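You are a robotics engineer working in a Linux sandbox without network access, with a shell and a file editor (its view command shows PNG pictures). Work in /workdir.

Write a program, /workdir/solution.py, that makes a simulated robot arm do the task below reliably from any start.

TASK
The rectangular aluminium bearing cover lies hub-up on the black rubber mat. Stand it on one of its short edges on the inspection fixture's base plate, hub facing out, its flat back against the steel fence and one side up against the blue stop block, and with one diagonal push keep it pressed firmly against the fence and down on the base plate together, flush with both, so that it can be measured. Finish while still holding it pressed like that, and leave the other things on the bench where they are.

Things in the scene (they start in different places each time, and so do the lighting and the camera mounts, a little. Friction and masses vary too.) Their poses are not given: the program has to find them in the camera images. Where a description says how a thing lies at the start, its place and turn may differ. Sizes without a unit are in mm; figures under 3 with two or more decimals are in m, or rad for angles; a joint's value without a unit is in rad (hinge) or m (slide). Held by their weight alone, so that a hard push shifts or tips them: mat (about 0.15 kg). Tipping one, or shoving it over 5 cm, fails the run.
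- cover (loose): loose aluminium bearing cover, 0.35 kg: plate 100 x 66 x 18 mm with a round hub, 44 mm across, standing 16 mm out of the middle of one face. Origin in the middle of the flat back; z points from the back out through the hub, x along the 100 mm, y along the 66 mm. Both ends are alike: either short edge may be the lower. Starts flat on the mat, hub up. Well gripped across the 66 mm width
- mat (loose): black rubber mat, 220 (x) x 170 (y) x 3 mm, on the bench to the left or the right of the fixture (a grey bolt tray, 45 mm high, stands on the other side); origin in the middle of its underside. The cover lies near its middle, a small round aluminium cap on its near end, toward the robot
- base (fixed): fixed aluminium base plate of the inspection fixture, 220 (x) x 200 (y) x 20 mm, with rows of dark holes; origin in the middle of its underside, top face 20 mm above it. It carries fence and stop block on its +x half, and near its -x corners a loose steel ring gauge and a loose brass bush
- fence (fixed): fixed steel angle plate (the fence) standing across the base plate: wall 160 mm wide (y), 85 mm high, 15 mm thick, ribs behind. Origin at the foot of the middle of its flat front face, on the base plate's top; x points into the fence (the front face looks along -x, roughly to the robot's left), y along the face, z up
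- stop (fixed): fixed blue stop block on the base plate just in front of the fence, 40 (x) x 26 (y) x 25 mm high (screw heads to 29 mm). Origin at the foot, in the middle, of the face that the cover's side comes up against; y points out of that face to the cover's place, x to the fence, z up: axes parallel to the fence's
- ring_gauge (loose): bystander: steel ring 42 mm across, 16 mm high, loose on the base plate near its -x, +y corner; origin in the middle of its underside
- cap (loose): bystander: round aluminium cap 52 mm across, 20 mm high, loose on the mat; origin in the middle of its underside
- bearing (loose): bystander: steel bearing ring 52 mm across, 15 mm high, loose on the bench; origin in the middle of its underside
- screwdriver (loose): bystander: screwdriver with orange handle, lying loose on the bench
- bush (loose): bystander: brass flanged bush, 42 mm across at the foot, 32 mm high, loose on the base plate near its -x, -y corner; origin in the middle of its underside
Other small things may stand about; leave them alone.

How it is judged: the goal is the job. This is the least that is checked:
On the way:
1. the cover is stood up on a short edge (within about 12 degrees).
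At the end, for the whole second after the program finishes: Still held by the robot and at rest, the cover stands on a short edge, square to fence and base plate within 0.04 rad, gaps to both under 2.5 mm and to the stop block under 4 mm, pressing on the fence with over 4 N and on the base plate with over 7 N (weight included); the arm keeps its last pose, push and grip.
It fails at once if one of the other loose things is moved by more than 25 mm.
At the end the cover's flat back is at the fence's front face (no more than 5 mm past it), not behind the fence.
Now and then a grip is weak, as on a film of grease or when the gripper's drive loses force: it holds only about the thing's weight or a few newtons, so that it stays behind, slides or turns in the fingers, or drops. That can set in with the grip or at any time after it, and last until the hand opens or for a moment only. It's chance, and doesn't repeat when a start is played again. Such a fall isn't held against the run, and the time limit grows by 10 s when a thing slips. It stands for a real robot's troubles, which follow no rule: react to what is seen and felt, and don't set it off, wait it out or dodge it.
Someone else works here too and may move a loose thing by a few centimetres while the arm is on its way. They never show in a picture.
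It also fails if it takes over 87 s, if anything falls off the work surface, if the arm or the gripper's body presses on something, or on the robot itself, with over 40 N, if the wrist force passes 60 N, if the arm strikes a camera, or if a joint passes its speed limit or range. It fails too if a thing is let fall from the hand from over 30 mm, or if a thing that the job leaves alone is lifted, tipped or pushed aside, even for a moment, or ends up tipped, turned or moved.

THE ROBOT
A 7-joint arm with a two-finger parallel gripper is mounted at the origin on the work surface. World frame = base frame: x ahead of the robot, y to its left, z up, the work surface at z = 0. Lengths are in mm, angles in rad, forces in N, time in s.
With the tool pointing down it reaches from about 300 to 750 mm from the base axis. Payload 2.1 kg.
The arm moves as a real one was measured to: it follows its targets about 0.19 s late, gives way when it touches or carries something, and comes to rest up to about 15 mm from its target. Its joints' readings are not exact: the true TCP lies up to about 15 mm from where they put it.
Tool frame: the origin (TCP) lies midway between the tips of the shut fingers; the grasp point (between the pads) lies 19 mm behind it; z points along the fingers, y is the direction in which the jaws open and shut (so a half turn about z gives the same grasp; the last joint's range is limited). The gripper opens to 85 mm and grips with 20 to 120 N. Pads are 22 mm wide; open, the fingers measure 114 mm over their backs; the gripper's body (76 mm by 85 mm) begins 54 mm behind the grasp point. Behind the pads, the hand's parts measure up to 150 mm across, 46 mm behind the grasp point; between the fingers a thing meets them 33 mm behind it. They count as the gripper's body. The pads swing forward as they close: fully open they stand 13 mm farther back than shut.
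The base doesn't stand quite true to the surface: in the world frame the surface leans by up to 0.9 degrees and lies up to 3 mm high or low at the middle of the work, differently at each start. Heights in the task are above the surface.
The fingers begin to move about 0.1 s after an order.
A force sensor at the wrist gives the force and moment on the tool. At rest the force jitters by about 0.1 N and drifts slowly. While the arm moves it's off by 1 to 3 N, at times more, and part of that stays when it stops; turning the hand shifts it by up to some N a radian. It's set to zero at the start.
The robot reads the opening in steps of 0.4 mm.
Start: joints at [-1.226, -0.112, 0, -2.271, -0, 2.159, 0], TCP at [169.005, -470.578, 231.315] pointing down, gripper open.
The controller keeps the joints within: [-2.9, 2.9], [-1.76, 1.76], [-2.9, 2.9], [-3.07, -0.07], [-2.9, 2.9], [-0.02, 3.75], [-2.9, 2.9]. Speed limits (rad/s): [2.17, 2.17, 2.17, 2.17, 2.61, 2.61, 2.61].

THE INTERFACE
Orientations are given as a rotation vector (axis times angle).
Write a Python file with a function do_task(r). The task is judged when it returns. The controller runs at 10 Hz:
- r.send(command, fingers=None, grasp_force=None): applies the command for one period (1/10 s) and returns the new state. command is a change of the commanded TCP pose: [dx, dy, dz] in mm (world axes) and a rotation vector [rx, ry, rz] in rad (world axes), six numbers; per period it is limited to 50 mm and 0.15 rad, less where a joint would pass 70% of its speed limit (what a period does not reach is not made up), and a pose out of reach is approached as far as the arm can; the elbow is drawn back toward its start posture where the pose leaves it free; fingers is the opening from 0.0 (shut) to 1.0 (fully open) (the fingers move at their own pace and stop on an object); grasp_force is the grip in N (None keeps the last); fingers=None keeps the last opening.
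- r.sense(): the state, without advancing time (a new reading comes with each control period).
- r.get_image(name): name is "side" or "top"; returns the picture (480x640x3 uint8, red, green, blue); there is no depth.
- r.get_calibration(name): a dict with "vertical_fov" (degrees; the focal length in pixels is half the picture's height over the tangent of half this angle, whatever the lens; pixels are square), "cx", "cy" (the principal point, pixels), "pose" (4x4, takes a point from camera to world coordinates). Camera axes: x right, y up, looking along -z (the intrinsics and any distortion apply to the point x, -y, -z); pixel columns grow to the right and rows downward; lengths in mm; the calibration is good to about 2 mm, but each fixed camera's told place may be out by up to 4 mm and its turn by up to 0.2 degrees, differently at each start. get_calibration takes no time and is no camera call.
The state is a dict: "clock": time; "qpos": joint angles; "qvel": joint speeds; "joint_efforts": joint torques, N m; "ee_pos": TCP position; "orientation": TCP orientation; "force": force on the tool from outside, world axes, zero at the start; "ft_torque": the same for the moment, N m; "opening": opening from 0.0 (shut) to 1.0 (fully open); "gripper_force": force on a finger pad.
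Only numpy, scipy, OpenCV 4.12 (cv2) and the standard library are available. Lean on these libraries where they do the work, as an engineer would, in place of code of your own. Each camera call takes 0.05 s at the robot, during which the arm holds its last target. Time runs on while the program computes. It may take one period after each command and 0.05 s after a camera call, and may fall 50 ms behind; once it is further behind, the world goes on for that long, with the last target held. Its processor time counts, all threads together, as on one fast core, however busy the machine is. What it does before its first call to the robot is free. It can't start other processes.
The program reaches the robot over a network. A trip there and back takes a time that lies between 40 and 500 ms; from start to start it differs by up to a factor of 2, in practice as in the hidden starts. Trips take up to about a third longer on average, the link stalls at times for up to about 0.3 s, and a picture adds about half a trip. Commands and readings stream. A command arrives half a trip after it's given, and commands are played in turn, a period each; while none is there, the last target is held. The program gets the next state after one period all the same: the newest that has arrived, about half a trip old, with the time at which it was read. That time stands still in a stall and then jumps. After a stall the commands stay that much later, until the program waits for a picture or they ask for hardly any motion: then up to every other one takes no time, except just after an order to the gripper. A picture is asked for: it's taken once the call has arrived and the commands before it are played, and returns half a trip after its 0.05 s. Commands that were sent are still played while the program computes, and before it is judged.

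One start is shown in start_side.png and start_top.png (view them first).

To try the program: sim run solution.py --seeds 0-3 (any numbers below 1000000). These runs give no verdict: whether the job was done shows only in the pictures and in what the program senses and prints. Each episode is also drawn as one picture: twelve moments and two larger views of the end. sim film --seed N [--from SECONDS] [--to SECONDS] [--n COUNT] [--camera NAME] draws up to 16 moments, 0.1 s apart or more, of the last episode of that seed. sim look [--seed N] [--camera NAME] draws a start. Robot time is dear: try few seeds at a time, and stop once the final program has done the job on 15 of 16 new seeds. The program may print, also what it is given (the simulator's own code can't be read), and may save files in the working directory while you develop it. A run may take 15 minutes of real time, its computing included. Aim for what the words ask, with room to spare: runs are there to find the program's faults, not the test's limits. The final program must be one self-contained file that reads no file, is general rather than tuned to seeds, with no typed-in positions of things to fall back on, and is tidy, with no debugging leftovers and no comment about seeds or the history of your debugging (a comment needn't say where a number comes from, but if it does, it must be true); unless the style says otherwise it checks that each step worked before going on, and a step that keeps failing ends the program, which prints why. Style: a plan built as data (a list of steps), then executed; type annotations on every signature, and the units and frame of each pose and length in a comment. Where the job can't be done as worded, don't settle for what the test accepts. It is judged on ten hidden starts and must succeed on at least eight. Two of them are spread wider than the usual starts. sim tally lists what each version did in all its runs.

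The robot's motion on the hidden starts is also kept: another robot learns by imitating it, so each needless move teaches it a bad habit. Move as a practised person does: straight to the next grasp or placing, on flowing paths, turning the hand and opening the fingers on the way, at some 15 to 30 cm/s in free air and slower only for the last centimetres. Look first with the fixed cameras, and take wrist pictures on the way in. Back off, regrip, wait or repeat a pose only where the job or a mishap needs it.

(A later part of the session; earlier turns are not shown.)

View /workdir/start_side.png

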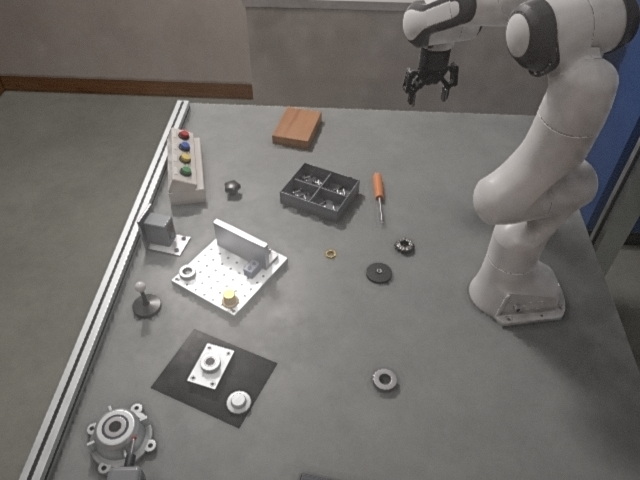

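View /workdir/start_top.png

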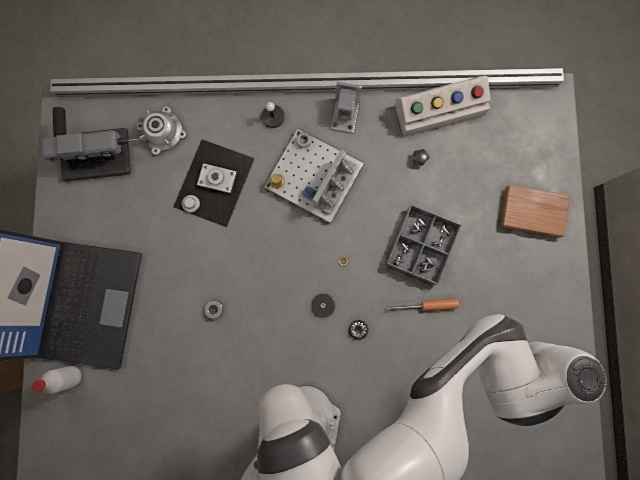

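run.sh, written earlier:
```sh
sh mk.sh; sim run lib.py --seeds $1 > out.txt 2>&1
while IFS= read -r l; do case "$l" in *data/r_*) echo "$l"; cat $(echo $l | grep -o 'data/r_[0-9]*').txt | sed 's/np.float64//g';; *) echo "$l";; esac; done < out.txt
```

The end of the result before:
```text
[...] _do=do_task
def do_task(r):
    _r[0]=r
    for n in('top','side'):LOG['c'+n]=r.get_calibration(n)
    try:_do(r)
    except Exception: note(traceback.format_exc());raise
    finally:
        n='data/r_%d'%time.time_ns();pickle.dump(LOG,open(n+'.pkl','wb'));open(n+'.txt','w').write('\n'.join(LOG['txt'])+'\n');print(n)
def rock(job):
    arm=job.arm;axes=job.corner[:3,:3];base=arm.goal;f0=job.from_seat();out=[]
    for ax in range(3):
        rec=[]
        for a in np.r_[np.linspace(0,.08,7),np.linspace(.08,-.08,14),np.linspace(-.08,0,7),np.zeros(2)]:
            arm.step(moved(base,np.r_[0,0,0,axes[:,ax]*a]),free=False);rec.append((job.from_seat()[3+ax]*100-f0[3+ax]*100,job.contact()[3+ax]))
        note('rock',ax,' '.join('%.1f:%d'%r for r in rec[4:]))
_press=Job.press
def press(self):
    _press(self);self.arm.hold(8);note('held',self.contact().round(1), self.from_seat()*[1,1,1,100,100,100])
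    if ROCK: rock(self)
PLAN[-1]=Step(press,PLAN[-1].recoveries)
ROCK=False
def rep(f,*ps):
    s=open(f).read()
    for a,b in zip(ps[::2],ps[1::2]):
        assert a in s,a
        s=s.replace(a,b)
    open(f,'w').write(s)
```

```bash
cd /workdir && cat p4.py | head -260; cat clr.py
```

```text


# ---------------------------------------------------------------- driving the arm

LAG = 5  # periods from a command to its effect in the readings
GRIP_FORCE = 110.0  # N
SAG_STEP = np.array([8, 8, 8, 0.03, 0.03, 0.03])  # mm and rad, the most believed of one reading


class Arm:
    """Streams TCP goals to the robot. All poses are in the world frame, mm."""

    def __init__(self, robot: Any) -> None:
        self.robot = robot
        self.error = np.zeros(3)  # world shift (mm) from the joints' TCP to the true one
        self.sag = np.zeros(6)  # how far (mm, rad) the arm stays short of its commands
        self.wrenches: deque[Array] = deque(maxlen=3)
        self.take(robot.sense())
        self.home = self.joints
        self.goal = self.tcp
        self.commands = deque([self.reading] * (LAG + 2), maxlen=LAG + 2)

    def take(self, state: dict) -> None:
        self.state = state
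        self.joints = np.array(state["qpos"])
        self.reading = pose(state["ee_pos"], state["orientation"])
        self.calibrated = link_frames(self.joints + JOINT_ZEROS)[-1]
        self.gap = float(np.clip(state["opening"], 0, 1)) * MAX_OPENING  # mm between the pads
        self.wrenches.append(np.r_[state["force"], 1000 * np.array(state["ft_torque"])])

    @property
    def tcp(self) -> Array:
        """Best estimate of the true TCP pose."""
        return moved(self.calibrated, self.error)

    @property
    def wrench(self) -> Array:
        """Smoothed force (N) and moment about the wrist (N mm) on the tool, world axes."""
        return np.mean(self.wrenches, axis=0)

    @property
    def velocity(self) -> Array:
        """The TCP's velocity, mm/s along world axes."""
        return 1000 * jacobian(link_frames(self.joints))[:3] @ self.state["qvel"]

    def correct(self, error: Array) -> None:
        """Adopt a new TCP error (world shift, mm) without moving the arm."""
        self.goal = moved(self.goal, error - self.error)
        self.error = error

    def step(self, goal: Array, fingers: float | None = None, free: bool = True, grip: float | None = None) -> None:
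        """One period toward `goal`. While the arm is slow and `free` of contact, its sag is learnt."""
        travel = difference(self.commands[2], self.commands[0])
        if free and np.linalg.norm(travel[:3]) < 22 and np.linalg.norm(travel[3:]) < 0.03:
            surprise = difference(self.commands[1], self.reading) - self.sag
            # Along the way of travel, sag can't be told from delay.
            surprise[:3] -= travel[:3] * (surprise[:3] @ travel[:3]) / (travel[:3] @ travel[:3] + 9)
            self.sag += 0.2 * np.clip(surprise, -SAG_STEP, SAG_STEP)
        command = moved(goal, self.sag + difference(self.reading, self.tcp))
        change = difference(command, self.commands[-1])
        change /= max(1, np.linalg.norm(change[:3]) / 45, np.linalg.norm(change[3:]) / 0.14)
        self.commands.append(moved(self.commands[-1], change))
        self.goal = goal
        self.take(self.robot.send(change, fingers, grip))
        trace(self)

    def follow(self, legs: list[tuple[Array, float]], fingers: float | None = None,
               until: Callable[[], bool] = lambda: False, free: bool = True) -> bool:
        """Flow along legs of (pose, mm/s); True if `until` ended it early."""
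        for goal in timed_path(self.goal, legs, self.joints, self.home):
            self.step(goal, fingers, free)
            if until():
                return True
        return False

    def hold(self, periods: int, fingers: float | None = None, until: Callable[[], bool] = lambda: False,
             free: bool = False, grip: float | None = None) -> bool:
        """Keep the goal for a while; True if `until` ended it early."""
        for _ in range(periods):
            self.step(self.goal, fingers, free, grip)
            if until():
                return True
        return False

    def come_to_rest(self) -> None:
        """Keep the goal until the arm will have stopped by the time a picture is taken."""
        self.hold(12, free=True, until=lambda: np.linalg.norm(self.velocity) < 60)

    def refresh(self) -> None:
        """Take up the newest readings after time has passed outside `step`."""
        self.take(self.robot.sense())
        self.commands.extend([self.commands[-1]] * LAG)


# ---------------------------------------------------------------- the job

COVER_WEIGHT = 3.4  # N
HELD_GAP = (57.0, 69.0)  # mm between the pads, as read, with the cover between them
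HAND_MOMENT = 2800.0  # N mm about the wrist from the weight of a level hand with the cover
MIN_COVER_SCORE = 0.2
# Rows for the fence, the stop and the plate: where each should bear on the cover (corner's axes,
# mm from the TCP), and the sign of the corner's axis along which the cover presses on it.
BEARINGS = np.array([(5.0, 0, -9), (-3, -HALF_WIDTH, -36), (-3, 0, -HALF_LENGTH)])
INWARD = np.array([1.0, -1.0, -1.0])
# Forces (N) on the fence, the stop and the plate. The fence's share leads, as a cover that is
# first loaded onto the plate would stick there, leaning.
TOUCH = np.array([4.0, 7.0, 4.0])
LEAN_IN = np.array([13.0, 5.0, 6.0])
BEAR_DOWN = np.array([10.0, 4.0, 23.0])  # steep, so that a weak grip slides and gives itself away
PRESS = np.array([18.0, 4.0, 21.0])
FLUSH_MOMENT = 430.0  # N mm; under PRESS, a cover that bears on one edge only gives more


class Slid(Failure):
    """The cover stands in the corner, but not as it should in the fingers."""


class WeakGrip(Failure):
    """The fingers are on the cover, but too weakly to carry it."""


def is_new_place(views: list[View], changes: list[Array], place: Array) -> bool:
    """Whether a world point (mm) is within reach and every view's change map allows a new thing there."""
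    return within_reach(place) and all(sample(change, view.camera.project(place[None]))[0] > 0.08
                                       for view, change in zip(views, changes))


def is_upright(cover: Array) -> bool:
    return bool(abs(cover[2, 2]) < 0.5)


def bearing_wrench(forces: Array) -> Array:
    """Force (N) and moment about the TCP (N mm), corner's axes, on a flush cover that presses on
    fence, stop and plate with `forces` (N)."""
    reactions = np.diag(-INWARD * forces)
    return np.r_[reactions.sum(0), np.cross(BEARINGS, reactions).sum(0)]


class Job:
    """What is known of the scene, and the steps that act on it."""

    empty: list[View]  # the scene before the arm enters it
    plate: Array  # world pose of the plate frame, mm
    corner: Array  # world pose of the corner between plate, fence and stop, mm
    cover: Array  # world pose of the cover where it rests, mm
    lay: Array  # its world pose when it last lay flat, mm
    grasp: Array  # planned TCP pose in the cover's frame, mm
    held: Array  # the same as the fingers closed, mm
    doubt: Array  # covariance of the arm's TCP error, world axes, mm^2
    tare: Array  # the arm's wrench with the cover hanging free
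    tare_axis: Array  # the tool's z in the world at that moment

    def __init__(self, robot: Any) -> None:
        self.robot = robot
        self.cameras = {name: Camera.told(robot.get_calibration(name)) for name in ("top", "side")}
        self.arm = Arm(robot)
        self.start = self.arm.tcp

    # -- looking

    def look(self, *names: str) -> list[View]:
        pictures = [self.robot.get_image(name) for name in names]
        self.arm.refresh()
        snap(self, names, pictures)
        return [View(self.cameras[name], picture, arm_mask(self.cameras[name], self.arm.joints))
                for name, picture in zip(names, pictures)]

    def sight_hand(self, views: list[View], gap: float) -> None:
        """Correct the arm's TCP by the pictures; the pads are `gap` mm apart."""
        arm = self.arm
        error, self.doubt = find_hand_error(views, self.empty, arm.calibrated, gap, arm.error / 2, 4.5)
        arm.correct(error)
        note('hand', error, np.sqrt(np.diag(self.doubt)))

    def mask_hand(self, views: list[View]) -> list[View]:
        """The same views, with the gripper marked as hiding what lies behind it."""
        for view in views:
            view.hide([apply(self.arm.tcp, solid) for solid in gripper_solids(self.arm.gap)])
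        return views

    def survey(self) -> None:
        """Find the fixture and the cover before the arm gets in the way."""
        self.empty = self.look("top", "side")
        self.plate = find_plate(*self.empty)
        self.corner = find_corner(self.empty[0], self.plate)
        mat = self.plate @ pose((MAT_THICKNESS - PLATE_HEIGHT) * EZ)
        score, self.cover = find_cover(self.empty, [mat], within_reach)
        note('cover', score, self.cover[:3,3], 'corner', self.corner[:3,3])
        if score < MIN_COVER_SCORE:
            raise Failure("the cover was not found")
        outline = apply(self.cover, box((-55, -38, 0), (55, 38, HUB_TOP)))
        for view in self.empty:  # the cover won't stay, so it is no background
            view.hide([outline])

    # -- picking up

    def reach(self) -> None:
        """Bring the open hand over the cover, leaning so that it can later stand it up."""
        arm = self.arm
        self.cover, self.grasp = choose_grasp(arm.goal, arm.joints, arm.home, self.cover, self.corner,
                                              list(self.cameras.values()))
        arm.follow([(tcp, FAST) for tcp in reach_route(arm.goal, self.cover @ self.grasp)], 1.0)
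        arm.come_to_rest()

    def aim(self) -> None:
        """See where the hand really is, and the cover again in case it has been moved."""
        views = self.look("top", "side")
        self.sight_hand(views, self.arm.gap)
        score, cover = find_cover(self.mask_hand(views), [self.cover],
                                  lambda place: np.linalg.norm(place - self.cover[:3, 3]) < 110)
        if cover[:3, 0] @ self.cover[:3, 0] < 0:
            cover = cover @ HALF_TURN
        note('cover', score, difference(cover, self.cover))
        if score < MIN_COVER_SCORE:
            if is_upright(self.cover):  # its face is then behind the hand
                return
            raise Failure("the cover is no longer under the hand")
        if np.linalg.norm(difference(cover, self.cover)[3:]) > 0.6:
            raise Failure("the cover has been turned too far for the chosen grasp")
        self.cover = cover
        if not is_upright(cover):
            self.lay = cover

    def straddle(self) -> None:
        """Put the open fingers either side of the cover and feel for what its back rests on."""
        arm = self.arm
        grip, normal = self.cover @ self.grasp, self.cover[:3, 2]
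        offset = difference(arm.goal, grip)[:3]
        legs = [(moved(grip, np.clip(offset @ normal + 8, 8, 22) * normal), 140.0)]
        if not is_upright(self.cover) and abs(offset @ grip[:3, 1]) > 14:  # keep clear of the hub
            legs.insert(0, (moved(grip, 48 * normal), 140.0))
        # The open fingers' corners touch the bench or the fence this far beyond the grip.
        depth = TIP_CLEARANCE - (tip_setback(MAX_OPENING) - tip_setback(2 * HALF_WIDTH)) * self.grasp[2, 2]
        if is_upright(self.cover):
            behind = -apply(np.linalg.inv(self.corner), self.cover[:3, 3])[0]
            if not -5 < behind < 12:  # it stands free, so there is nothing to feel for
                arm.follow(legs + [(grip, 50.0)])
                arm.hold(LAG, free=True)
                return
            depth += max(behind, 0)
        legs += [(grip, 70.0), (moved(grip, -(depth + 42) * normal), 30.0)]
        rest = arm.wrench
        if not arm.follow(legs, until=lambda: (arm.wrenches[-1] - rest)[:3] @ normal > 3.5):
            raise Failure("the fingertips felt nothing behind the cover")
        early = difference(arm.tcp, grip)[:3] @ normal + depth
        note('touch', early, difference(arm.tcp, grip), arm.sag)
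        if early > 10:
            raise Failure("the hand came down on top of something")
        coupling = self.doubt @ normal
        arm.correct(arm.error - early * coupling / (coupling @ normal + 1.0))
        grip = moved(grip, (difference(arm.tcp, grip)[:3] @ normal + depth) * normal)
        note('error', arm.error)
        self.lift_tips(grip, normal)

    def lift_tips(self, grip: Array, normal: Array) -> None:
        """Draw the fingertips back along the world `normal` to the world pose `grip` (mm)."""
        arm = self.arm
        reversal = 2 * friction_lag(arm.joints, normal)  # the joints' friction now works the other way
        reversal[:3] -= 0.6 * (reversal[:3] @ normal) * normal  # this part of the sag was never learnt
        arm.sag += reversal
from v import *
def bd(p,lo,hi): return np.linalg.norm(p-np.clip(p,lo,hi),axis=-1).min()
g=np.array(np.meshgrid(np.linspace(-50,50,11),np.linspace(-33,33,7),[0,18])).reshape(3,-1).T;cv=np.r_[g,circle(22,34)]
for k in range(-int(sys.argv[1]),0):
    L=load(k)
    if len(L['pics'])<3 or 'held' not in L['pics'][2]['job']:continue
    j=L['pics'][2]['job'];Pi=np.linalg.inv(j['plate']);c=apply(Pi,j['corner'][:3,3]);o=[];sp=[]
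    for i,(g_,_,s) in enumerate(L['trace'][:L['pics'][2]['i']]):
        T=moved(link_frames(s['qpos']+JOINT_ZEROS)[-1],np.zeros(3));p=apply(Pi@T,np.concatenate(gripper_solids(min(85,s['opening']*85))))
        if s['opening']<.8:p=np.r_[p,apply(Pi@T@np.linalg.inv(j['held']),cv)]
        cs,r=arm_balls(s['qpos']);sp.append(np.linalg.norm(jacobian(link_frames(s['qpos']))[:3]@s['qvel']))
        o.append((bd(p,(c[0],-80,0),(c[0]+15,80,85)),bd(p,(-105,-92,0),(-58,-45,32)),bd(p,(-105,45,0),(-55,92,16)),bd(p,(c[0]-46,c[1]-26,0),(c[0],c[1],29)),(cs[:,2]-r)[10:].min()))
    print('fence,bush,ring,stop,armlow',np.min(o,0).round(),'vmax',round(max(sp),2))
```

```bash
cd /workdir && cp dev0.py dev.py && cat >> dev.py <<'E'
_ST={'done':False,'on':False}
def cur(): return [l for l in LOG['txt'] if '==' in l][-1].split()[-1]
_firm=Job.firm
def firm(self):
    if cur()=='carry' and not _ST['done'] and self.arm.goal[2,3]>60: _ST['done']=True;return False
    if cur()=='press' and not _ST['on'] and self.contact()[2]>15: _ST['on']=True;return False
    return _firm(self)
Job.firm=firm
E
sh run.sh 22-22 | cut -c1-170; cp dev0.py dev.py
```

```text
seed 22: ran (66.0 s, 2.16 s of it while the program computed)
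  peaks (forces smoothed over 0.04 s; joint_speed as a share of its limit): {'wrist_N': 24.63, 'joint_speed': 0.22}
  printed:
    Trouble at 'carry': the grip gave way on lifting; recovering.
    Trouble at 'straddle': the hand came down on top of something; recovering.
    Trouble at 'close': the fingers did not close on the cover's width; recovering.
    Trouble at 'straddle': the hand came down on top of something; recovering.
    Trouble at 'straddle': the hand came down on top of something; recovering.
    Trouble at 'close': the fingers did not close on the cover's width; recovering.
    Stopped at 'straddle': the hand came down on top of something.
    data/r_1799216158429512887
0.0 == survey
1.4 cover 0.76 [492.37 267.8    1.39] corner [461.7  -58.62  19.28]
1.4 == reach
1.5 plan 40.00 [8.24 8.27 8.37] [1.56 0.89] 0.36 [-0.2   0.59  0.49 -2.15  0.79  2.51  0.87] [ 0.36  0.48 -0.14 -2.06 -0.75  1.94  2.54]
6.0 == aim
7.6 hand [ 0.05 -1.79  2.28] [1.07 2.25 3.04]
7.6 cover 0.73 [ 0.1  -0.22 -0.    0.   -0.   -0.  ]
7.6 == straddle
9.6 touch 1.18 [-0.61  0.19 -8.78  0.01  0.    0.  ] [ 7.84  5.08 -2.95  0.01 -0.02 -0.  ]
9.6 error [ 0.13 -2.36  1.21]
10.4 short 6.40 13.13
11.4 short -3.89 6.71
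11.4 == close
12.3 grip 61.88 121.38 [ 3.9   3.38  4.7   0.94 -0.57 -0.06]
12.3 == carry
13.0 FAIL the grip gave way on lifting
13.0 == lay_down
17.1 == back_off
19.3 == search
20.8 search 0.72 [489.24 268.98  -0.09] [0.01 0.   1.  ]
20.8 == reach
20.9 plan 40.00 [5.77 5.95 5.98] [1.06 0.9 ] 0.37 [-0.03  0.55  0.32 -2.15  0.92  2.45  0.79] [ 0.4   0.49 -0.19 -2.07 -0.73  1.95  2.53]
21.4 == aim
22.8 hand [ 0.08 -1.82  1.47] [1.05 2.05 2.76]
22.8 cover 0.71 [-0.13  0.06  0.    0.   -0.   -0.  ]
22.8 == straddle
24.6 touch 20.59 [-13.16  -8.33  10.72  -0.03   0.02   0.01] [ 1.76  3.94  4.26  0.   -0.01 -0.  ]
24.6 FAIL the hand came down on top of something
24.6 == back_off
25.7 == search
27.4 search 0.71 [492.1  269.53  -0.11] [0.01 0.   1.  ]
27.4 == reach
27.4 plan 40.00 [5.73 5.85 5.93] [0.97 0.9 ] 0.37 [-0.02  0.56  0.3  -2.13  0.91  2.43  0.79] [ 0.4   0.49 -0.19 -2.07 -0.73  1.95  2.53]
27.9 == aim
29.4 hand [ 0.07 -1.77  1.95] [1.05 2.09 2.8 ]
29.4 cover 0.71 [-0.   -0.22  0.    0.   -0.   -0.  ]
29.4 == straddle
31.4 touch 2.95 [-4.57 -5.61 -6.98 -0.01  0.02  0.02] [ 5.81  6.34  0.25  0.02 -0.02  0.  ]
31.4 error [ 0.26 -3.08 -0.67]
32.0 short 9.78 12.97
33.1 short -12.86 -0.98
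33.1 == close
34.1 grip 39.02 110.83 [ 1.65  2.2  17.56  0.9   0.21  0.44]
34.1 FAIL the fingers did not close on the cover's width
34.1 == back_off
35.6 == search
37.2 search 0.71 [493.44 270.13  -0.12] [0.01 0.   1.  ]
37.2 == reach
37.3 plan 40.00 [5.7  5.88 5.89] [0.99 0.9 ] 0.37 [-0.02  0.56  0.31 -2.13  0.91  2.44  0.8 ] [ 0.4   0.49 -0.19 -2.07 -0.73  1.95  2.53]
37.9 == aim
39.2 hand [ 0.17 -2.65  1.24] [1.06 2.14 2.85]
39.2 cover 0.71 [-0.13  0.29  0.    0.   -0.   -0.  ]
39.2 == straddle
40.8 touch 19.96 [-9.61 -7.39 10.07 -0.02  0.02  0.01] [ 3.68  5.25  0.91  0.01 -0.01 -0.  ]
40.8 FAIL the hand came down on top of something
40.8 == back_off
41.8 == search
43.6 search 0.71 [495.82 270.5   -0.14] [0.01 0.   1.  ]
43.6 == reach
43.6 plan 40.00 [5.69 5.81 5.9 ] [0.97 0.9 ] 0.37 [-0.02  0.57  0.31 -2.12  0.9   2.44  0.8 ] [ 0.41  0.49 -0.19 -2.07 -0.73  1.95  2.53]
44.2 == aim
45.5 hand [ 0.08 -2.05  1.34] [1.06 2.09 2.79]
45.5 cover 0.71 [-0.    0.04 -0.    0.    0.    0.  ]
45.5 == straddle
47.2 touch 19.85 [-9.25 -7.18  9.95 -0.01  0.03  0.02] [ 3.95  5.9   2.98  0.01 -0.01  0.01]
47.2 FAIL the hand came down on top of something
47.2 == back_off
48.8 == search
50.4 search 0.72 [498.7  270.92  -0.16] [0.01 0.   1.  ]
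50.4 == reach
50.5 plan 40.00 [5.63 5.78 5.83] [0.94 0.9 ] 0.37 [-0.03  0.58  0.31 -2.1   0.88  2.43  0.81] [ 0.41  0.49 -0.19 -2.07 -0.73  1.95  2.53]
51.0 == aim
52.5 hand [ 0.05 -1.87  1.61] [1.06 2.09 2.8 ]
52.6 cover 0.71 [ 0.09 -0.18 -0.    0.   -0.    0.  ]
52.6 == straddle
54.6 touch 1.86 [-3.24 -3.3  -8.08 -0.01  0.01  0.01] [ 6.5   6.83  1.6   0.02 -0.02 -0.  ]
54.6 error [ 0.18 -2.69 -0.04]
55.3 short 10.08 3.30
56.4 short -13.86 0.97
56.4 == close
57.5 grip 39.02 111.04 [ 0.68  1.66 17.85  1.16  0.3  -0.33]
57.5 FAIL the fingers did not close on the cover's width
57.5 == back_off
58.9 == search
60.5 search 0.71 [499.39 272.64  -0.16] [0.01 0.   1.  ]
60.5 == reach
60.6 plan 40.00 [5.62 5.8  5.82] [0.94 0.9 ] 0.37 [-0.02  0.58  0.31 -2.1   0.89  2.43  0.81] [ 0.41  0.49 -0.2  -2.07 -0.73  1.96  2.53]
61.2 == aim
62.6 hand [ 0.12 -2.28  1.18] [1.06 2.1  2.76]
62.7 cover 0.71 [-0.02  0.01  0.    0.   -0.   -0.  ]
62.7 == straddle
64.2 touch 19.82 [-10.06  -7.86   9.94  -0.03   0.02   0.01] [ 3.56  4.75  0.6   0.   -0.01  0.  ]
64.2 FAIL the hand came down on top of something
seed 22 drawn, picture: /workdir/pics/film_92_22.png
1 run
```

```bash
cd /workdir && cat v.py; cat > a.py <<'E'
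from v import *
L=load(-1)
for i,(g,c,s) in enumerate(L['trace']):
    if 7.4<s['clock']<13 or 20.5<s['clock']<25 or 29<s['clock']<34.2:
        T=link_frames(s['qpos']+JOINT_ZEROS)[-1]
        print(i,'%.2f'%s['clock'],g[:3,3].round(1),c[:3,3].round(1),np.round(s['ee_pos'],1),T[:3,3].round(1),np.round(s['force'],1))
E
python3 a.py
```

View /workdir/pics/film_92_22.png

```text
from lib import *
import glob,sys
def load(k): return pickle.load(open(sorted(glob.glob('data/r_*.pkl'))[k],'rb'))
def tr(L,a,b,st=1):
    for g,c,s in L['trace'][::st]:
        if a<=s['clock']<=b:
            T=pose(s['ee_pos'],s['orientation']);print('%.2f'%s['clock'],'goal',g[:3,3].round(1),'tcp',s['ee_pos'].round(1),(difference(g,T)[3:]*100).round(1),'F',s['force'].round(1),s['ft_torque'],'gap %.1f gf %.0f'%(s['opening']*85,s['gripper_force']))
def crops(L,ks,h=50,w=480):
    E=[View(Camera.told(L['c'+n]),L['pics'][0][n]) for n in('top','side')];find_plate(*E);out=[]
    for k in ks:
        d=L['pics'][k]
        for e,n in zip(E,('top','side')):
            if n in d:out.append(cv2.resize(cv2.getRectSubPix(d[n],(2*h,2*h),tuple(np.round(e.camera.project(d['s']['ee_pos'])))),(w,w),interpolation=cv2.INTER_CUBIC))
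    return out
def sheet(ims,n=4):
    ims=ims+[ims[0]*0]*(-len(ims)%n);cv2.imwrite('z.png',np.vstack([np.hstack(ims[i:i+n]) for i in range(0,len(ims),n)])[...,::-1])
def byname(n): return pickle.load(open(glob.glob('data/r_*%s.pkl'%n)[0],'rb'))
def setup(L):
    E={n:View(Camera.told(L['c'+n]),L['pics'][0][n]) for n in('top','side')};P=find_plate(*E.values());return E,P
def views(E,d): return [View(E[n].camera,d[n],arm_mask(E[n].camera,d['s']['qpos'])) for n in E if n in d]
def overlay(v,ctr,solids,h=48,k=5,q=None):
    c=np.round(v.camera.project(ctr))-h
    im=cv2.resize(cv2.getRectSubPix(v.rgb,(2*h,2*h),tuple(c+h-.5)),None,fx=k,fy=k,interpolation=cv2.INTER_CUBIC)
    cam=Camera(v.camera.focal*k,(v.camera.centre-c+.5)*k-.5,v.camera.pose)
    for so,col in zip(solids,((255,0,0),(255,255,0))):
        m=silhouette(cam,so,size=(2*h*k,)*2);cv2.drawContours(im,cv2.findContours((m>.5).astype('u1'),cv2.RETR_LIST,1)[0],-1,col,1)
    if q is not None: cv2.drawContours(im,cv2.findContours(arm_mask(cam,q).astype('u1'),cv2.RETR_LIST,1)[0],-1,(0,200,0),1)
    return im
def seattr(L,a,b,k=2):
    d=L['pics'][k];j=d['job'];C=j['corner'][:3,:3];s0=L['trace'][d['i']+2][2];seat=j['corner']@SEATED@j['held']
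    for g,c,s in L['trace']:
        if a<=s['clock']<=b:
            R=link_frames(s['qpos']+JOINT_ZEROS)[-1];F=s['force']-s0['force'];M=(s['ft_torque']-s0['ft_torque'])*1000-np.cross(280*R[:3,2],F)+2800*np.cross(R[:3,2]-pose(rotvec=s0['orientation'])[:3,2],EZ)
            print('%.1f'%s['clock'],(F@C).round(1),(M@C).round(),((difference(R,seat).reshape(2,3)@C)*[[1],[100]]).ravel().round(1),'goal',(difference(g,seat)[:3]@C).round(),round(s['opening']*85,1),round(s['gripper_force']))
46 7.71 [497.5 245.5  68.3] [507.8 244.9  66.6] [500.5 239.2  69.3] [492.9 245.3  66.6] [-0.1  0.2  0.1]
47 7.87 [497.  247.9  64. ] [508.1 247.5  62.4] [500.5 239.2  69.3] [492.9 245.3  66.6] [-0.4  0.1 -0.1]
48 7.97 [496.1 252.2  56.2] [507.8 252.   54.7] [500.5 239.2  69.3] [492.9 245.3  66.6] [-0.3  0.2 -0. ]
49 8.07 [495.  257.5  46.1] [507.2 257.4  44.8] [500.5 239.2  69.3] [492.9 245.3  66.6] [-0.3  0.3  0. ]
50 8.11 [493.8 262.5  35.3] [506.4 262.5  34.1] [500.5 239.2  69.3] [492.9 245.3  66.6] [-0.4  0.2  0.1]
51 8.21 [493.  265.8  25.7] [506.  265.8  24.6] [500.5 239.2  69.3] [492.9 245.3  66.6] [-0.2  0.1 -0.1]
52 8.36 [492.6 267.5  17.7] [505.9 267.6  16.6] [500.8 239.4  68.9] [493.2 245.5  66.2] [-0.1 -0.   0.2]
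53 8.47 [492.4 267.9  11.2] [506.1 268.2  10.2] [501.  240.7  66.9] [493.4 246.8  64.1] [-0.2 -0.3  0.3]
54 8.57 [492.4 267.9   6.1] [506.3 268.3   5.1] [500.9 243.6  62.4] [493.2 249.7  59.6] [-0.1 -0.4  0.5]
55 8.67 [492.4 267.9   2. ] [506.4 268.4   1. ] [500.3 248.4  55. ] [492.4 254.4  52.2] [0.5 1.4 0.5]
56 8.76 [492.4 267.9  -1.4] [506.7 268.6  -2.4] [499.1 253.5  46.1] [491.2 259.4  43.3] [-0.6  0.2  0.4]
57 8.86 [492.4 267.9  -4.4] [507.  269.   -5.4] [497.7 258.5  35.4] [489.6 264.4  32.8] [-0.1  0.7  0.8]
58 8.94 [492.3 267.9  -7.4] [507.3 269.3  -8.6] [497.  261.6  27. ] [488.8 267.5  24.4] [ 0.6  0.5 -0.3]
59 9.04 [492.3 267.9 -10.4] [507.7 269.3 -11.8] [496.7 263.5  18.2] [488.5 269.4  15.7] [-0.6  0.5 -0.8]
60 9.15 [492.3 267.9 -13.4] [508.2 269.1 -15.1] [497.3 263.9  10.9] [489.  269.8   8.4] [-0.1  0.8 -0. ]
61 9.22 [492.3 267.9 -16.4] [508.4 268.8 -18.4] [497.9 263.7   7. ] [489.6 269.7   4.6] [0.3 0.2 0.1]
62 9.29 [492.3 267.9 -19.4] [508.5 268.6 -21.7] [498.4 263.5   4.3] [490.1 269.5   1.8] [ 0.   0.3 -0.3]
63 9.44 [492.2 267.8 -22.4] [508.5 268.6 -25. ] [499.4 263.5  -0.5] [491.1 269.6  -2.9] [0.3 0.2 0.1]
64 9.55 [492.2 267.8 -25.4] [508.4 268.7 -28.2] [500.1 263.8  -2.9] [491.8 269.9  -5.3] [-5.2 -3.   9.5]
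65 9.65 [492.4 267.9   5.9] [501.3 266.3   7. ] [500.2 263.9  -2.9] [491.8 269.9  -5.2] [-5.9 -3.6  8.7]
66 9.70 [492.4 267.9   5.9] [501.3 266.2   7. ] [500.1 263.8  -2.9] [491.8 269.9  -5.3] [-5.8 -3.3  8.9]
67 9.74 [492.4 267.9   5.9] [501.3 266.2   7. ] [500.2 263.8  -2.9] [491.8 269.8  -5.3] [-6.3 -3.5  9.7]
68 9.84 [492.4 267.9   5.9] [501.3 266.2   7. ] [500.2 263.8  -3. ] [491.8 269.9  -5.4] [-7.  -4.1 12.1]
69 10.03 [492.4 267.9   5.9] [501.2 266.2   7. ] [500.2 263.8  -3.1] [491.9 269.9  -5.5] [-8.4 -5.4 16.6]
70 10.13 [492.4 267.9   5.9] [501.2 266.2   7. ] [500.2 263.9  -3.2] [491.9 269.9  -5.6] [-8.6 -5.6 18.3]
71 10.24 [492.4 267.9   5.9] [501.2 266.2   7. ] [500.5 264.   -2.3] [492.2 270.1  -4.6] [ 0.1  0.7 -0.3]
72 10.33 [492.4 267.9   5.9] [501.2 266.2   7. ] [501.4 264.2  -0.8] [493.  270.3  -3.2] [-0.4 -0.3  0.3]
73 10.38 [492.4 267.9   5.9] [501.2 266.3   7.1] [501.7 264.4  -0.1] [493.4 270.5  -2.5] [ 0.1 -0.1 -0.2]
74 10.48 [492.4 267.9   5.9] [501.3 266.3  17.3] [502.2 264.7   0.9] [493.9 270.7  -1.6] [-0.1  0.2  0. ]
75 10.65 [492.4 267.9   5.9] [501.3 266.3  17.4] [502.4 264.7   1. ] [494.  270.7  -1.4] [-0.2  0.3  0.1]
76 10.72 [492.4 267.9   5.9] [501.3 266.3  17.4] [502.4 264.5   0.9] [494.1 270.5  -1.5] [-0.1  0.2  0.1]
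77 10.86 [492.4 267.9   5.9] [501.3 266.3  17.4] [502.3 264.2   0.6] [494.  270.2  -1.8] [-0.3  0.1 -0.1]
78 10.96 [492.4 267.9   5.9] [501.3 266.3  17.4] [502.3 264.    0.5] [493.9 270.   -2. ] [-0.1  0.2  0. ]
79 11.06 [492.4 267.9   5.9] [501.3 266.3  17.4] [502.3 264.1   0.5] [494.  270.1  -2. ] [-0.   0.4 -0.4]
80 11.13 [492.4 267.9   5.9] [501.3 266.3  17.4] [503.1 264.    1.7] [494.8 270.   -0.8] [ 0.1  0.4 -0.7]
81 11.20 [492.4 267.9   5.9] [501.3 266.3  17.4] [504.3 264.3   4.2] [495.9 270.3   1.7] [ 0.   0.7 -0.2]
82 11.34 [492.4 267.9   5.9] [501.3 266.3  17.5] [506.4 264.9   9.3] [498.1 270.8   6.7] [-0.5  0.2  0.4]
83 11.44 [492.4 267.9   5.9] [501.3 266.4  17.5] [506.9 265.1  10.8] [498.7 271.    8.1] [-0.1  0.2  0. ]
84 11.56 [492.4 267.9   5.9] [501.3 266.4  17.6] [506.9 265.   10.8] [498.6 270.9   8.2] [-0.1  0.1 -0.2]
85 11.61 [492.4 267.9   5.9] [501.3 266.4  17.6] [506.7 264.8  10.6] [498.4 270.8   8. ] [-0.4  0.5 -0. ]
86 11.70 [492.4 267.9   5.9] [501.3 266.4  17.6] [506.4 264.6  10.3] [498.1 270.6   7.6] [-0.2 -0.   0. ]
87 11.85 [492.4 267.9   5.9] [501.3 266.4  17.6] [506.2 264.4  10.1] [497.9 270.4   7.4] [-0.3 -0.1  0.1]
88 11.95 [492.4 267.9   5.9] [501.3 266.4  17.6] [506.2 264.3   9.9] [497.9 270.2   7.2] [-0.3 -0.  -0. ]
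89 12.05 [492.4 267.9   5.9] [501.3 266.4  17.6] [506.  264.3   9.8] [497.7 270.2   7.1] [-0.6  0.1 -0.2]
90 12.11 [492.4 267.9   5.9] [501.3 266.4  17.6] [506.  264.2   9.7] [497.7 270.2   7. ] [-0.4  0.   0.1]
91 12.21 [492.4 267.9   5.9] [501.3 266.4  17.6] [503.6 263.9  10.4] [495.3 269.8   7.8] [ -6.2 -14.4  25.3]
92 12.33 [492.4 267.9   5.9] [501.3 266.4  17.6] [504.8 261.3  12. ] [496.5 267.3   9.3] [ 0.1 -0.4 -3.5]
93 12.41 [492.5 267.6   8. ] [502.1 268.1  22.7] [503.6 261.   11.1] [495.3 267.    8.4] [ 0.8 -2.2  2. ]
94 12.47 [492.7 266.7  13.3] [501.6 267.4  26.6] [503.6 261.   11.1] [495.4 267.    8.4] [ 0.8 -0.8  0. ]
95 12.65 [493.1 265.1  22.8] [501.4 266.1  35.1] [503.6 261.   11.1] [495.3 267.    8.4] [ 1.  -0.6 -0. ]
96 12.76 [494.4 261.2  35.8] [502.2 262.4  47.2] [503.6 261.   11.1] [495.4 266.9   8.4] [ 0.9 -0.6 -0. ]
97 12.86 [497.  254.4  51.3] [504.3 255.6  62. ] [503.6 261.   11.1] [495.3 267.    8.4] [ 0.9 -0.8  0.2]
98 12.96 [500.8 244.1  67. ] [507.9 245.6  77.6] [503.6 261.   11.1] [495.4 266.9   8.4] [ 0.9 -0.4 -0.8]
162 20.97 [495.6 247.   66. ] [496.2 242.2  74.8] [503.4 244.   68.2] [495.8 250.   65.1] [-0.5  0.1  0.2]
163 21.05 [495.3 247.1  66.1] [495.8 242.2  74.9] [503.4 244.   68.2] [495.8 250.   65.1] [-0.4  0.1 -0. ]
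164 21.15 [495.  247.3  66.2] [495.5 242.2  74.9] [503.4 244.1  68.2] [495.8 250.   65.1] [-0.4  0.2 -0. ]
165 21.17 [494.7 247.4  66.3] [495.2 242.3  74.9] [503.4 244.   68.2] [495.8 250.   65.2] [-0.4 -0.   0.1]
166 21.27 [494.5 247.5  66.3] [495.  242.3  75. ] [503.4 244.   68.2] [495.8 250.   65.2] [-0.2  0.2 -0. ]
167 21.42 [494.5 247.5  66.3] [494.9 242.2  74.9] [503.4 244.   68.2] [495.8 250.   65.1] [-0.4  0.  -0.2]
168 23.07 [494.2 248.9  64.8] [495.1 243.3  72.9] [500.3 243.7  69.8] [492.7 249.6  66.7] [-0.3  0.2 -0. ]
169 23.17 [493.7 251.3  60.4] [494.8 245.6  68.3] [500.3 243.8  69.8] [492.7 249.7  66.6] [-0.2  0.2  0. ]
170 23.32 [492.7 255.5  52.5] [494.1 249.8  60.2] [500.3 243.8  69.8] [492.7 249.7  66.7] [-0.2  0.2  0.1]
171 23.42 [491.5 260.4  42.6] [493.  254.8  50. ] [500.3 243.8  69.8] [492.7 249.7  66.7] [-0.4  0.2  0. ]
172 23.52 [490.3 265.   31.8] [492.  259.4  39.2] [500.3 243.8  69.8] [492.7 249.7  66.7] [-0.3  0.1 -0. ]
173 23.54 [489.6 267.8  22.5] [491.3 262.2  29.8] [500.3 243.8  69.8] [492.7 249.7  66.7] [-0.3  0.1 -0.1]
174 23.60 [489.2 269.1  14.8] [491.1 263.5  22. ] [500.3 243.8  69.8] [492.7 249.7  66.7] [-0.2  0.2  0.2]
175 23.80 [489.1 269.4   8.7] [491.1 263.7  15.8] [498.3 244.8  68.8] [490.7 250.6  65.7] [-0.4 -0.2 -0.2]
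176 23.92 [489.1 269.4   3.8] [491.6 263.7  10.7] [495.9 246.3  67.5] [488.2 252.1  64.4] [-0.4 -0.5  0.7]
177 24.02 [489.  269.4  -0.2] [491.6 263.8   6.8] [494.  247.9  63.7] [486.3 253.7  60.6] [-0.8 -0.8  1.2]
178 24.12 [489.  269.4  -3.4] [492.8 264.3   3.5] [492.1 250.6  56. ] [484.2 256.3  52.9] [-0.6 -0.2  1.1]
179 24.19 [489.  269.4  -6.4] [493.8 265.4   0.5] [490.  252.8  48.1] [482.  258.4  44.9] [-0.3 -0.1  0.6]
180 24.29 [489.  269.3  -9.4] [494.8 266.9  -2.7] [486.7 255.3  36.7] [478.6 260.9  33.6] [-0.2  1.2  0.1]
181 24.41 [489.  269.3 -12.4] [496.  268.2  -6. ] [483.7 256.9  24.9] [475.4 262.5  21.9] [-0.9 -0.  -0.1]
182 24.50 [488.9 269.3 -15.4] [497.7 269.1  -9.3] [482.9 257.   18. ] [474.6 262.6  15.1] [-0.6  0.6 -0.3]
183 24.60 [488.9 269.3 -18.4] [498.9 269.5 -12.7] [484.1 257.3  16.5] [475.8 262.9  13.6] [-4.8 -2.7  7. ]
184 24.67 [488.8 268.6 -16.1] [497.8 265.6 -14.7] [483.8 257.2  16.3] [475.5 262.8  13.3] [-6.2 -3.5 10.1]
185 24.77 [488.4 266.8 -10.3] [498.3 264.1  -9.2] [483.8 257.3  16.2] [475.5 262.9  13.3] [-6.  -4.7 10. ]
186 24.91 [487.7 263.6   0.1] [498.4 261.    0.8] [484.  257.5  16. ] [475.7 263.   13.1] [-6.  -5.5 12.6]
201 29.55 [497.4 249.1  65. ] [503.3 244.3  68.4] [501.8 241.8  69.6] [494.2 247.6  66.3] [-0.2  0.   0.3]
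202 29.70 [496.9 251.4  60.6] [503.3 247.   63.8] [501.8 241.8  69.6] [494.2 247.6  66.3] [-0.3  0.   0.2]
203 29.70 [495.9 255.6  52.7] [502.7 251.5  55.7] [501.8 241.8  69.6] [494.2 247.6  66.3] [-0.3  0.   0.2]
204 29.90 [494.6 260.6  42.8] [501.9 256.7  45.6] [501.8 241.8  69.6] [494.1 247.6  66.3] [-0.2 -0.   0.2]
205 29.96 [493.4 265.2  32. ] [500.9 261.5  34.7] [501.8 241.8  69.6] [494.1 247.6  66.3] [-0.4 -0.   0.3]
206 30.06 [492.6 268.   22.7] [500.3 264.5  25.3] [501.8 241.8  69.5] [494.2 247.6  66.2] [-0.3 -0.1  0.4]
207 30.20 [492.2 269.4  14.9] [500.2 265.9  17.6] [501.8 242.1  68.4] [494.2 247.9  65.1] [-0.  -0.3  0.9]
208 30.25 [492.1 269.6   8.8] [500.3 266.4  11.4] [501.7 242.4  67.4] [494.1 248.2  64.1] [-0.1 -0.5  0.3]
209 30.35 [492.  269.6   3.8] [500.6 266.6   6.5] [500.4 244.3  63.6] [492.7 250.1  60.4] [-0.  -0.3  1.2]
210 30.47 [492.  269.6  -0.1] [500.6 266.6   2.5] [497.1 248.5  55.9] [489.3 254.4  52.8] [-0.1  0.1  1.2]
211 30.59 [492.  269.6  -3.4] [501.6 267.2  -0.8] [494.6 253.   43.2] [486.6 258.8  40.2] [-0.  -0.2  0.4]
212 30.69 [492.  269.6  -6.4] [502.7 268.2  -3.9] [493.  256.1  32.1] [484.9 261.8  29.2] [-0.1  0.2 -0. ]
213 30.78 [492.  269.6  -9.4] [503.7 269.2  -6.9] [492.1 257.9  23.3] [484.  263.7  20.4] [-0.8 -0.  -0.2]
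214 30.87 [491.9 269.6 -12.4] [504.5 270.  -10.1] [492.  258.8  17.4] [483.8 264.6  14.6] [-0.6  0.2 -0.1]
215 30.97 [491.9 269.6 -15.4] [505.3 270.6 -13.4] [492.7 258.9  12.2] [484.5 264.7   9.4] [-0.5 -0.3  0.1]
216 31.08 [491.9 269.6 -18.4] [505.6 271.  -16.7] [493.6 258.8   7.2] [485.3 264.7   4.5] [ 0.1 -0.1  0.6]
217 31.18 [491.9 269.6 -21.4] [505.6 271.2 -20. ] [494.2 258.8   3.7] [485.9 264.7   1. ] [-0.3 -0.2  0.2]
218 31.27 [491.9 269.6 -24.4] [505.7 271.4 -23.2] [495.  259.1   0.5] [486.7 265.   -2.2] [-0.6 -0.5  0.4]
219 31.36 [491.9 269.6 -27.4] [505.9 271.8 -26.4] [495.7 259.9  -1.9] [487.4 265.8  -4.6] [-4.1 -5.1 10.2]
220 31.46 [492.  269.6   4.6] [498.6 269.4  11.1] [495.9 259.9  -1.9] [487.6 265.7  -4.6] [-5.6 -5.1  6.9]
221 31.57 [492.  269.6   4.6] [498.6 269.4  11.1] [495.9 259.8  -2.1] [487.6 265.7  -4.8] [-6.4 -6.   9.4]
222 31.65 [492.  269.6   4.6] [498.6 269.4  11.1] [496.  259.8  -2.3] [487.7 265.7  -5. ] [-7.1 -6.2 10.7]
223 31.73 [492.  269.6   4.6] [498.6 269.4  11.1] [496.  259.8  -2.4] [487.7 265.7  -5.1] [-7.4 -6.8 12.4]
224 31.87 [492.  269.6   4.6] [498.6 269.4  11.1] [496.  259.8  -2.8] [487.8 265.7  -5.5] [-8.6 -7.9 14.9]
225 31.97 [492.  269.6   4.6] [498.6 269.3  11.1] [496.  259.9  -3.1] [487.7 265.8  -5.7] [-9.  -8.6 17.3]
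226 32.04 [492.  269.6   4.6] [498.6 269.3  11.1] [496.  260.   -2.6] [487.8 265.9  -5.2] [-2.9 -1.1  4.2]
227 32.18 [492.  269.6   4.6] [498.7 269.4  26.7] [497.2 263.8   1.8] [489.  269.7  -0.8] [0.  0.2 0.6]
228 32.28 [492.  269.6   4.6] [498.7 269.4  26.7] [498.1 266.4   5.1] [489.8 272.2   2.5] [-0.3  0.1  0.3]
229 32.29 [492.  269.6   4.6] [498.7 269.4  26.8] [498.2 266.4   5.3] [490.  272.3   2.7] [-0.2  0.1  0.3]
230 32.38 [492.  269.6   4.6] [498.7 269.4  26.8] [498.8 267.    6.6] [490.5 272.8   3.9] [ 0.1 -0.1  0.5]
231 32.58 [492.  269.6   4.6] [498.7 269.4  26.8] [499.  267.    6.9] [490.7 272.8   4.2] [-0.3 -0.1  0.1]
232 32.65 [492.  269.6   4.6] [498.7 269.4  26.8] [499.2 266.9   7.2] [491.  272.8   4.5] [-1.  -0.3 -0.5]
233 32.75 [492.  269.6   4.6] [498.7 269.4  26.8] [501.6 267.   11.1] [493.4 272.9   8.3] [-0.6 -0.4  0.1]
234 32.86 [492.  269.6   4.6] [498.6 269.5  26.9] [504.5 267.3  16.9] [496.3 273.1  14. ] [-0.3  0.2  0.3]
235 32.98 [492.  269.6   4.6] [498.6 269.5  27. ] [505.2 267.3  20.5] [497.  273.1  17.5] [-0.1  0.3  0.7]
236 33.08 [492.  269.6   4.6] [498.6 269.5  27. ] [504.8 267.1  21.1] [496.6 272.9  18.2] [ 0.1 -0.3  0.1]
237 33.12 [492.  269.6   4.6] [498.6 269.5  27. ] [504.4 267.   21. ] [496.2 272.8  18. ] [-0.2  0.1  0.1]
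238 33.22 [492.  269.6   4.6] [498.6 269.5  27. ] [503.8 267.   20.6] [495.5 272.7  17.7] [-0.5 -0.1  0.1]
239 33.34 [492.  269.6   4.6] [498.6 269.5  27. ] [503.3 266.9  20.4] [495.1 272.6  17.4] [-0.   0.1  0.1]
240 33.41 [492.  269.6   4.6] [498.6 269.5  27. ] [503.3 266.9  20.3] [495.1 272.7  17.4] [-0.2 -0.3  0.1]
241 33.51 [492.  269.6   4.6] [498.6 269.5  27. ] [503.3 266.9  20.3] [495.1 272.7  17.4] [-0.2  0.   0.1]
242 33.69 [492.  269.6   4.6] [498.6 269.5  27. ] [503.3 266.9  20.4] [495.1 272.7  17.5] [-0.2 -0.   0. ]
243 33.79 [492.  269.6   4.6] [498.6 269.5  27. ] [503.3 266.9  20.4] [495.1 272.7  17.4] [-0.3 -0.1  0.4]
244 33.88 [492.  269.6   4.6] [498.6 269.5  27. ] [501.6 266.7  21.9] [493.4 272.4  19. ] [-3.3 -2.3  7.5]
245 33.98 [492.  269.6   4.6] [498.6 269.5  27. ] [502.3 266.5  24.4] [494.1 272.2  21.5] [-5.  -1.5  3.4]
246 34.07 [492.  269.6   4.6] [498.6 269.5  27. ] [502.6 265.9  25.5] [494.4 271.7  22.5] [ 0.3  0.6 -2.1]
247 34.17 [492.3 269.    7. ] [499.4 267.   10.9] [502.3 266.   25.3] [494.2 271.7  22.4] [ 0.8 -0.5  0.7]
```

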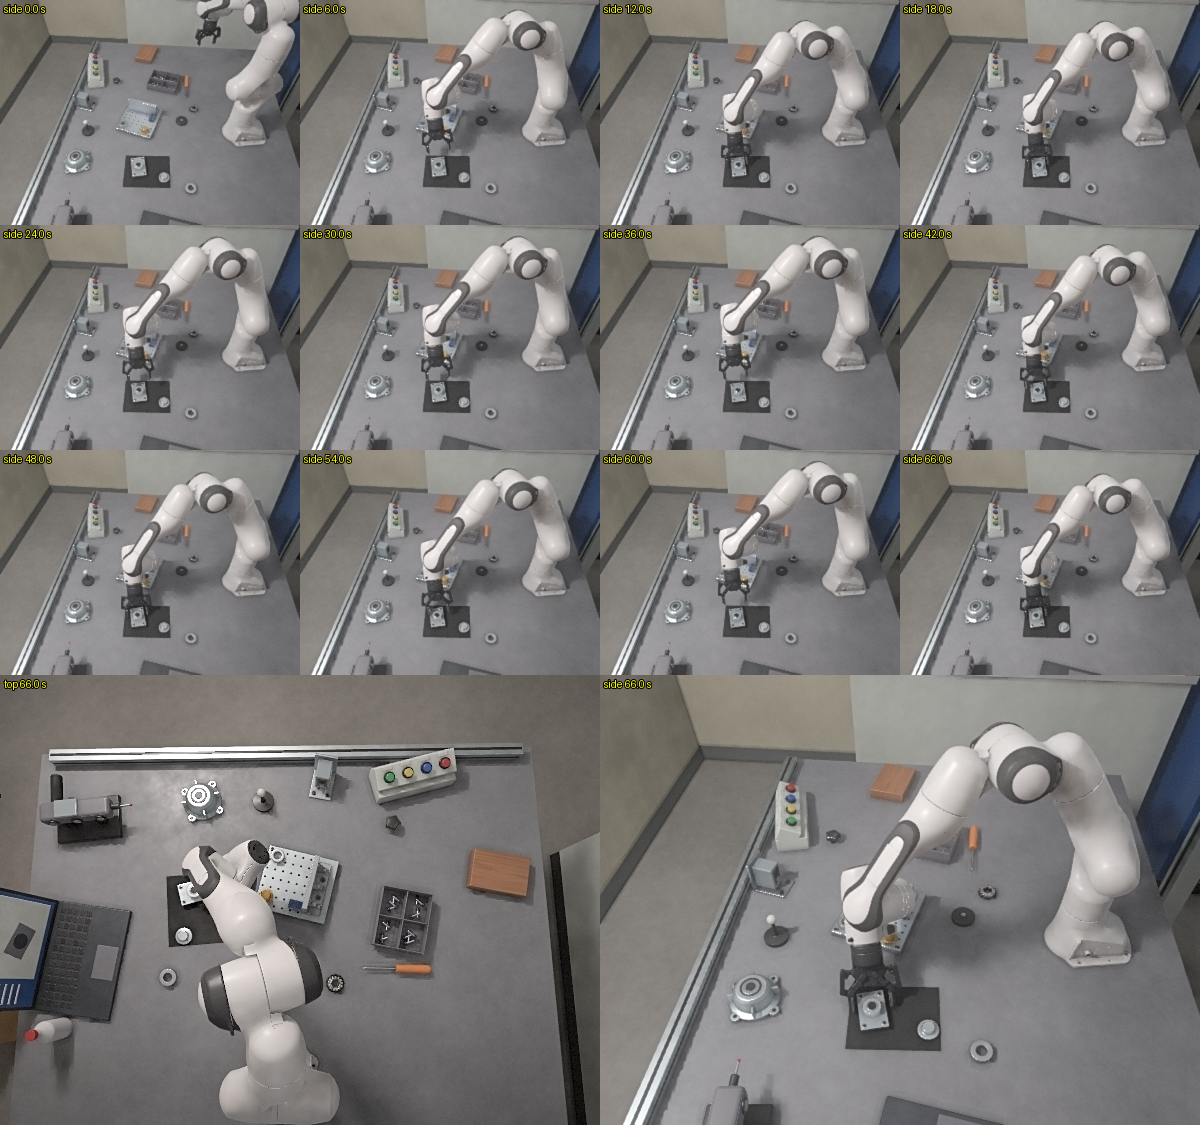

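```bash
cd /workdir && cat > a.py <<'E'
from v import *
for k in range(-45,0):
    L=load(k)
    if len(L['pics'])<2: continue
    tr_=L['trace'];n=L['pics'][1]['i']
    c=np.array([t[1][:3,3] for t in tr_]);e=np.array([t[2]['ee_pos'] for t in tr_]);ck=np.array([t[2]['clock'] for t in tr_])
    def lag(a,b):
        idx=np.arange(a,b);ls=np.arange(2,12,.1)
        er=[np.var(np.array([np.interp(idx-l,np.arange(a,len(c)),c[a:,j]) for j in range(3)]).T-e[a:b],axis=0).sum() for l in ls]
        return ls[np.argmin(er)]
    j=L['pics'][2]['job'] if len(L['pics'])>2 else None
    o=''
    if j and 'grasp' in j:
        G=j['cover']@j['grasp']
        for i in range(n,min(n+30,len(c))):
            T=link_frames(tr_[i][2]['qpos']+JOINT_ZEROS)[-1]
            if T[2,3]<G[2,3]+12: o='lateral %.1f'%((T[:3,3]-G[:3,3])@G[:3,1]);break
    sh=[t.split()[2] for t in L['txt'] if ' short ' in t][:3]
    gr=[t for t in L['txt'] if ' grip ' in t and '[' in t][:1]
    m=L['pics'][2]['i'] if len(L['pics'])>2 else 0
    print(k,'reach lag %.1f straddle %.1f'%(lag(0,n),lag(n,min(n+16,len(c)))),'carry %.1f'%lag(m-22,m) if m>60 else '', 'first pic %.2f'%L['pics'][0]['s']['clock'],o,sh,gr)
E
python3 a.py
```

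```text
Traceback (most recent call last):
  File "/workdir/a.py", line 3, in <module>
    L=load(k)
  File "/workdir/v.py", line 3, in load
    def load(k): return pickle.load(open(sorted(glob.glob('data/r_*.pkl'))[k],'rb'))
                                         ~~~~~~~~~~~~~~~~~~~~~~~~~~~~~~~~~^^^
IndexError: list index out of range
```

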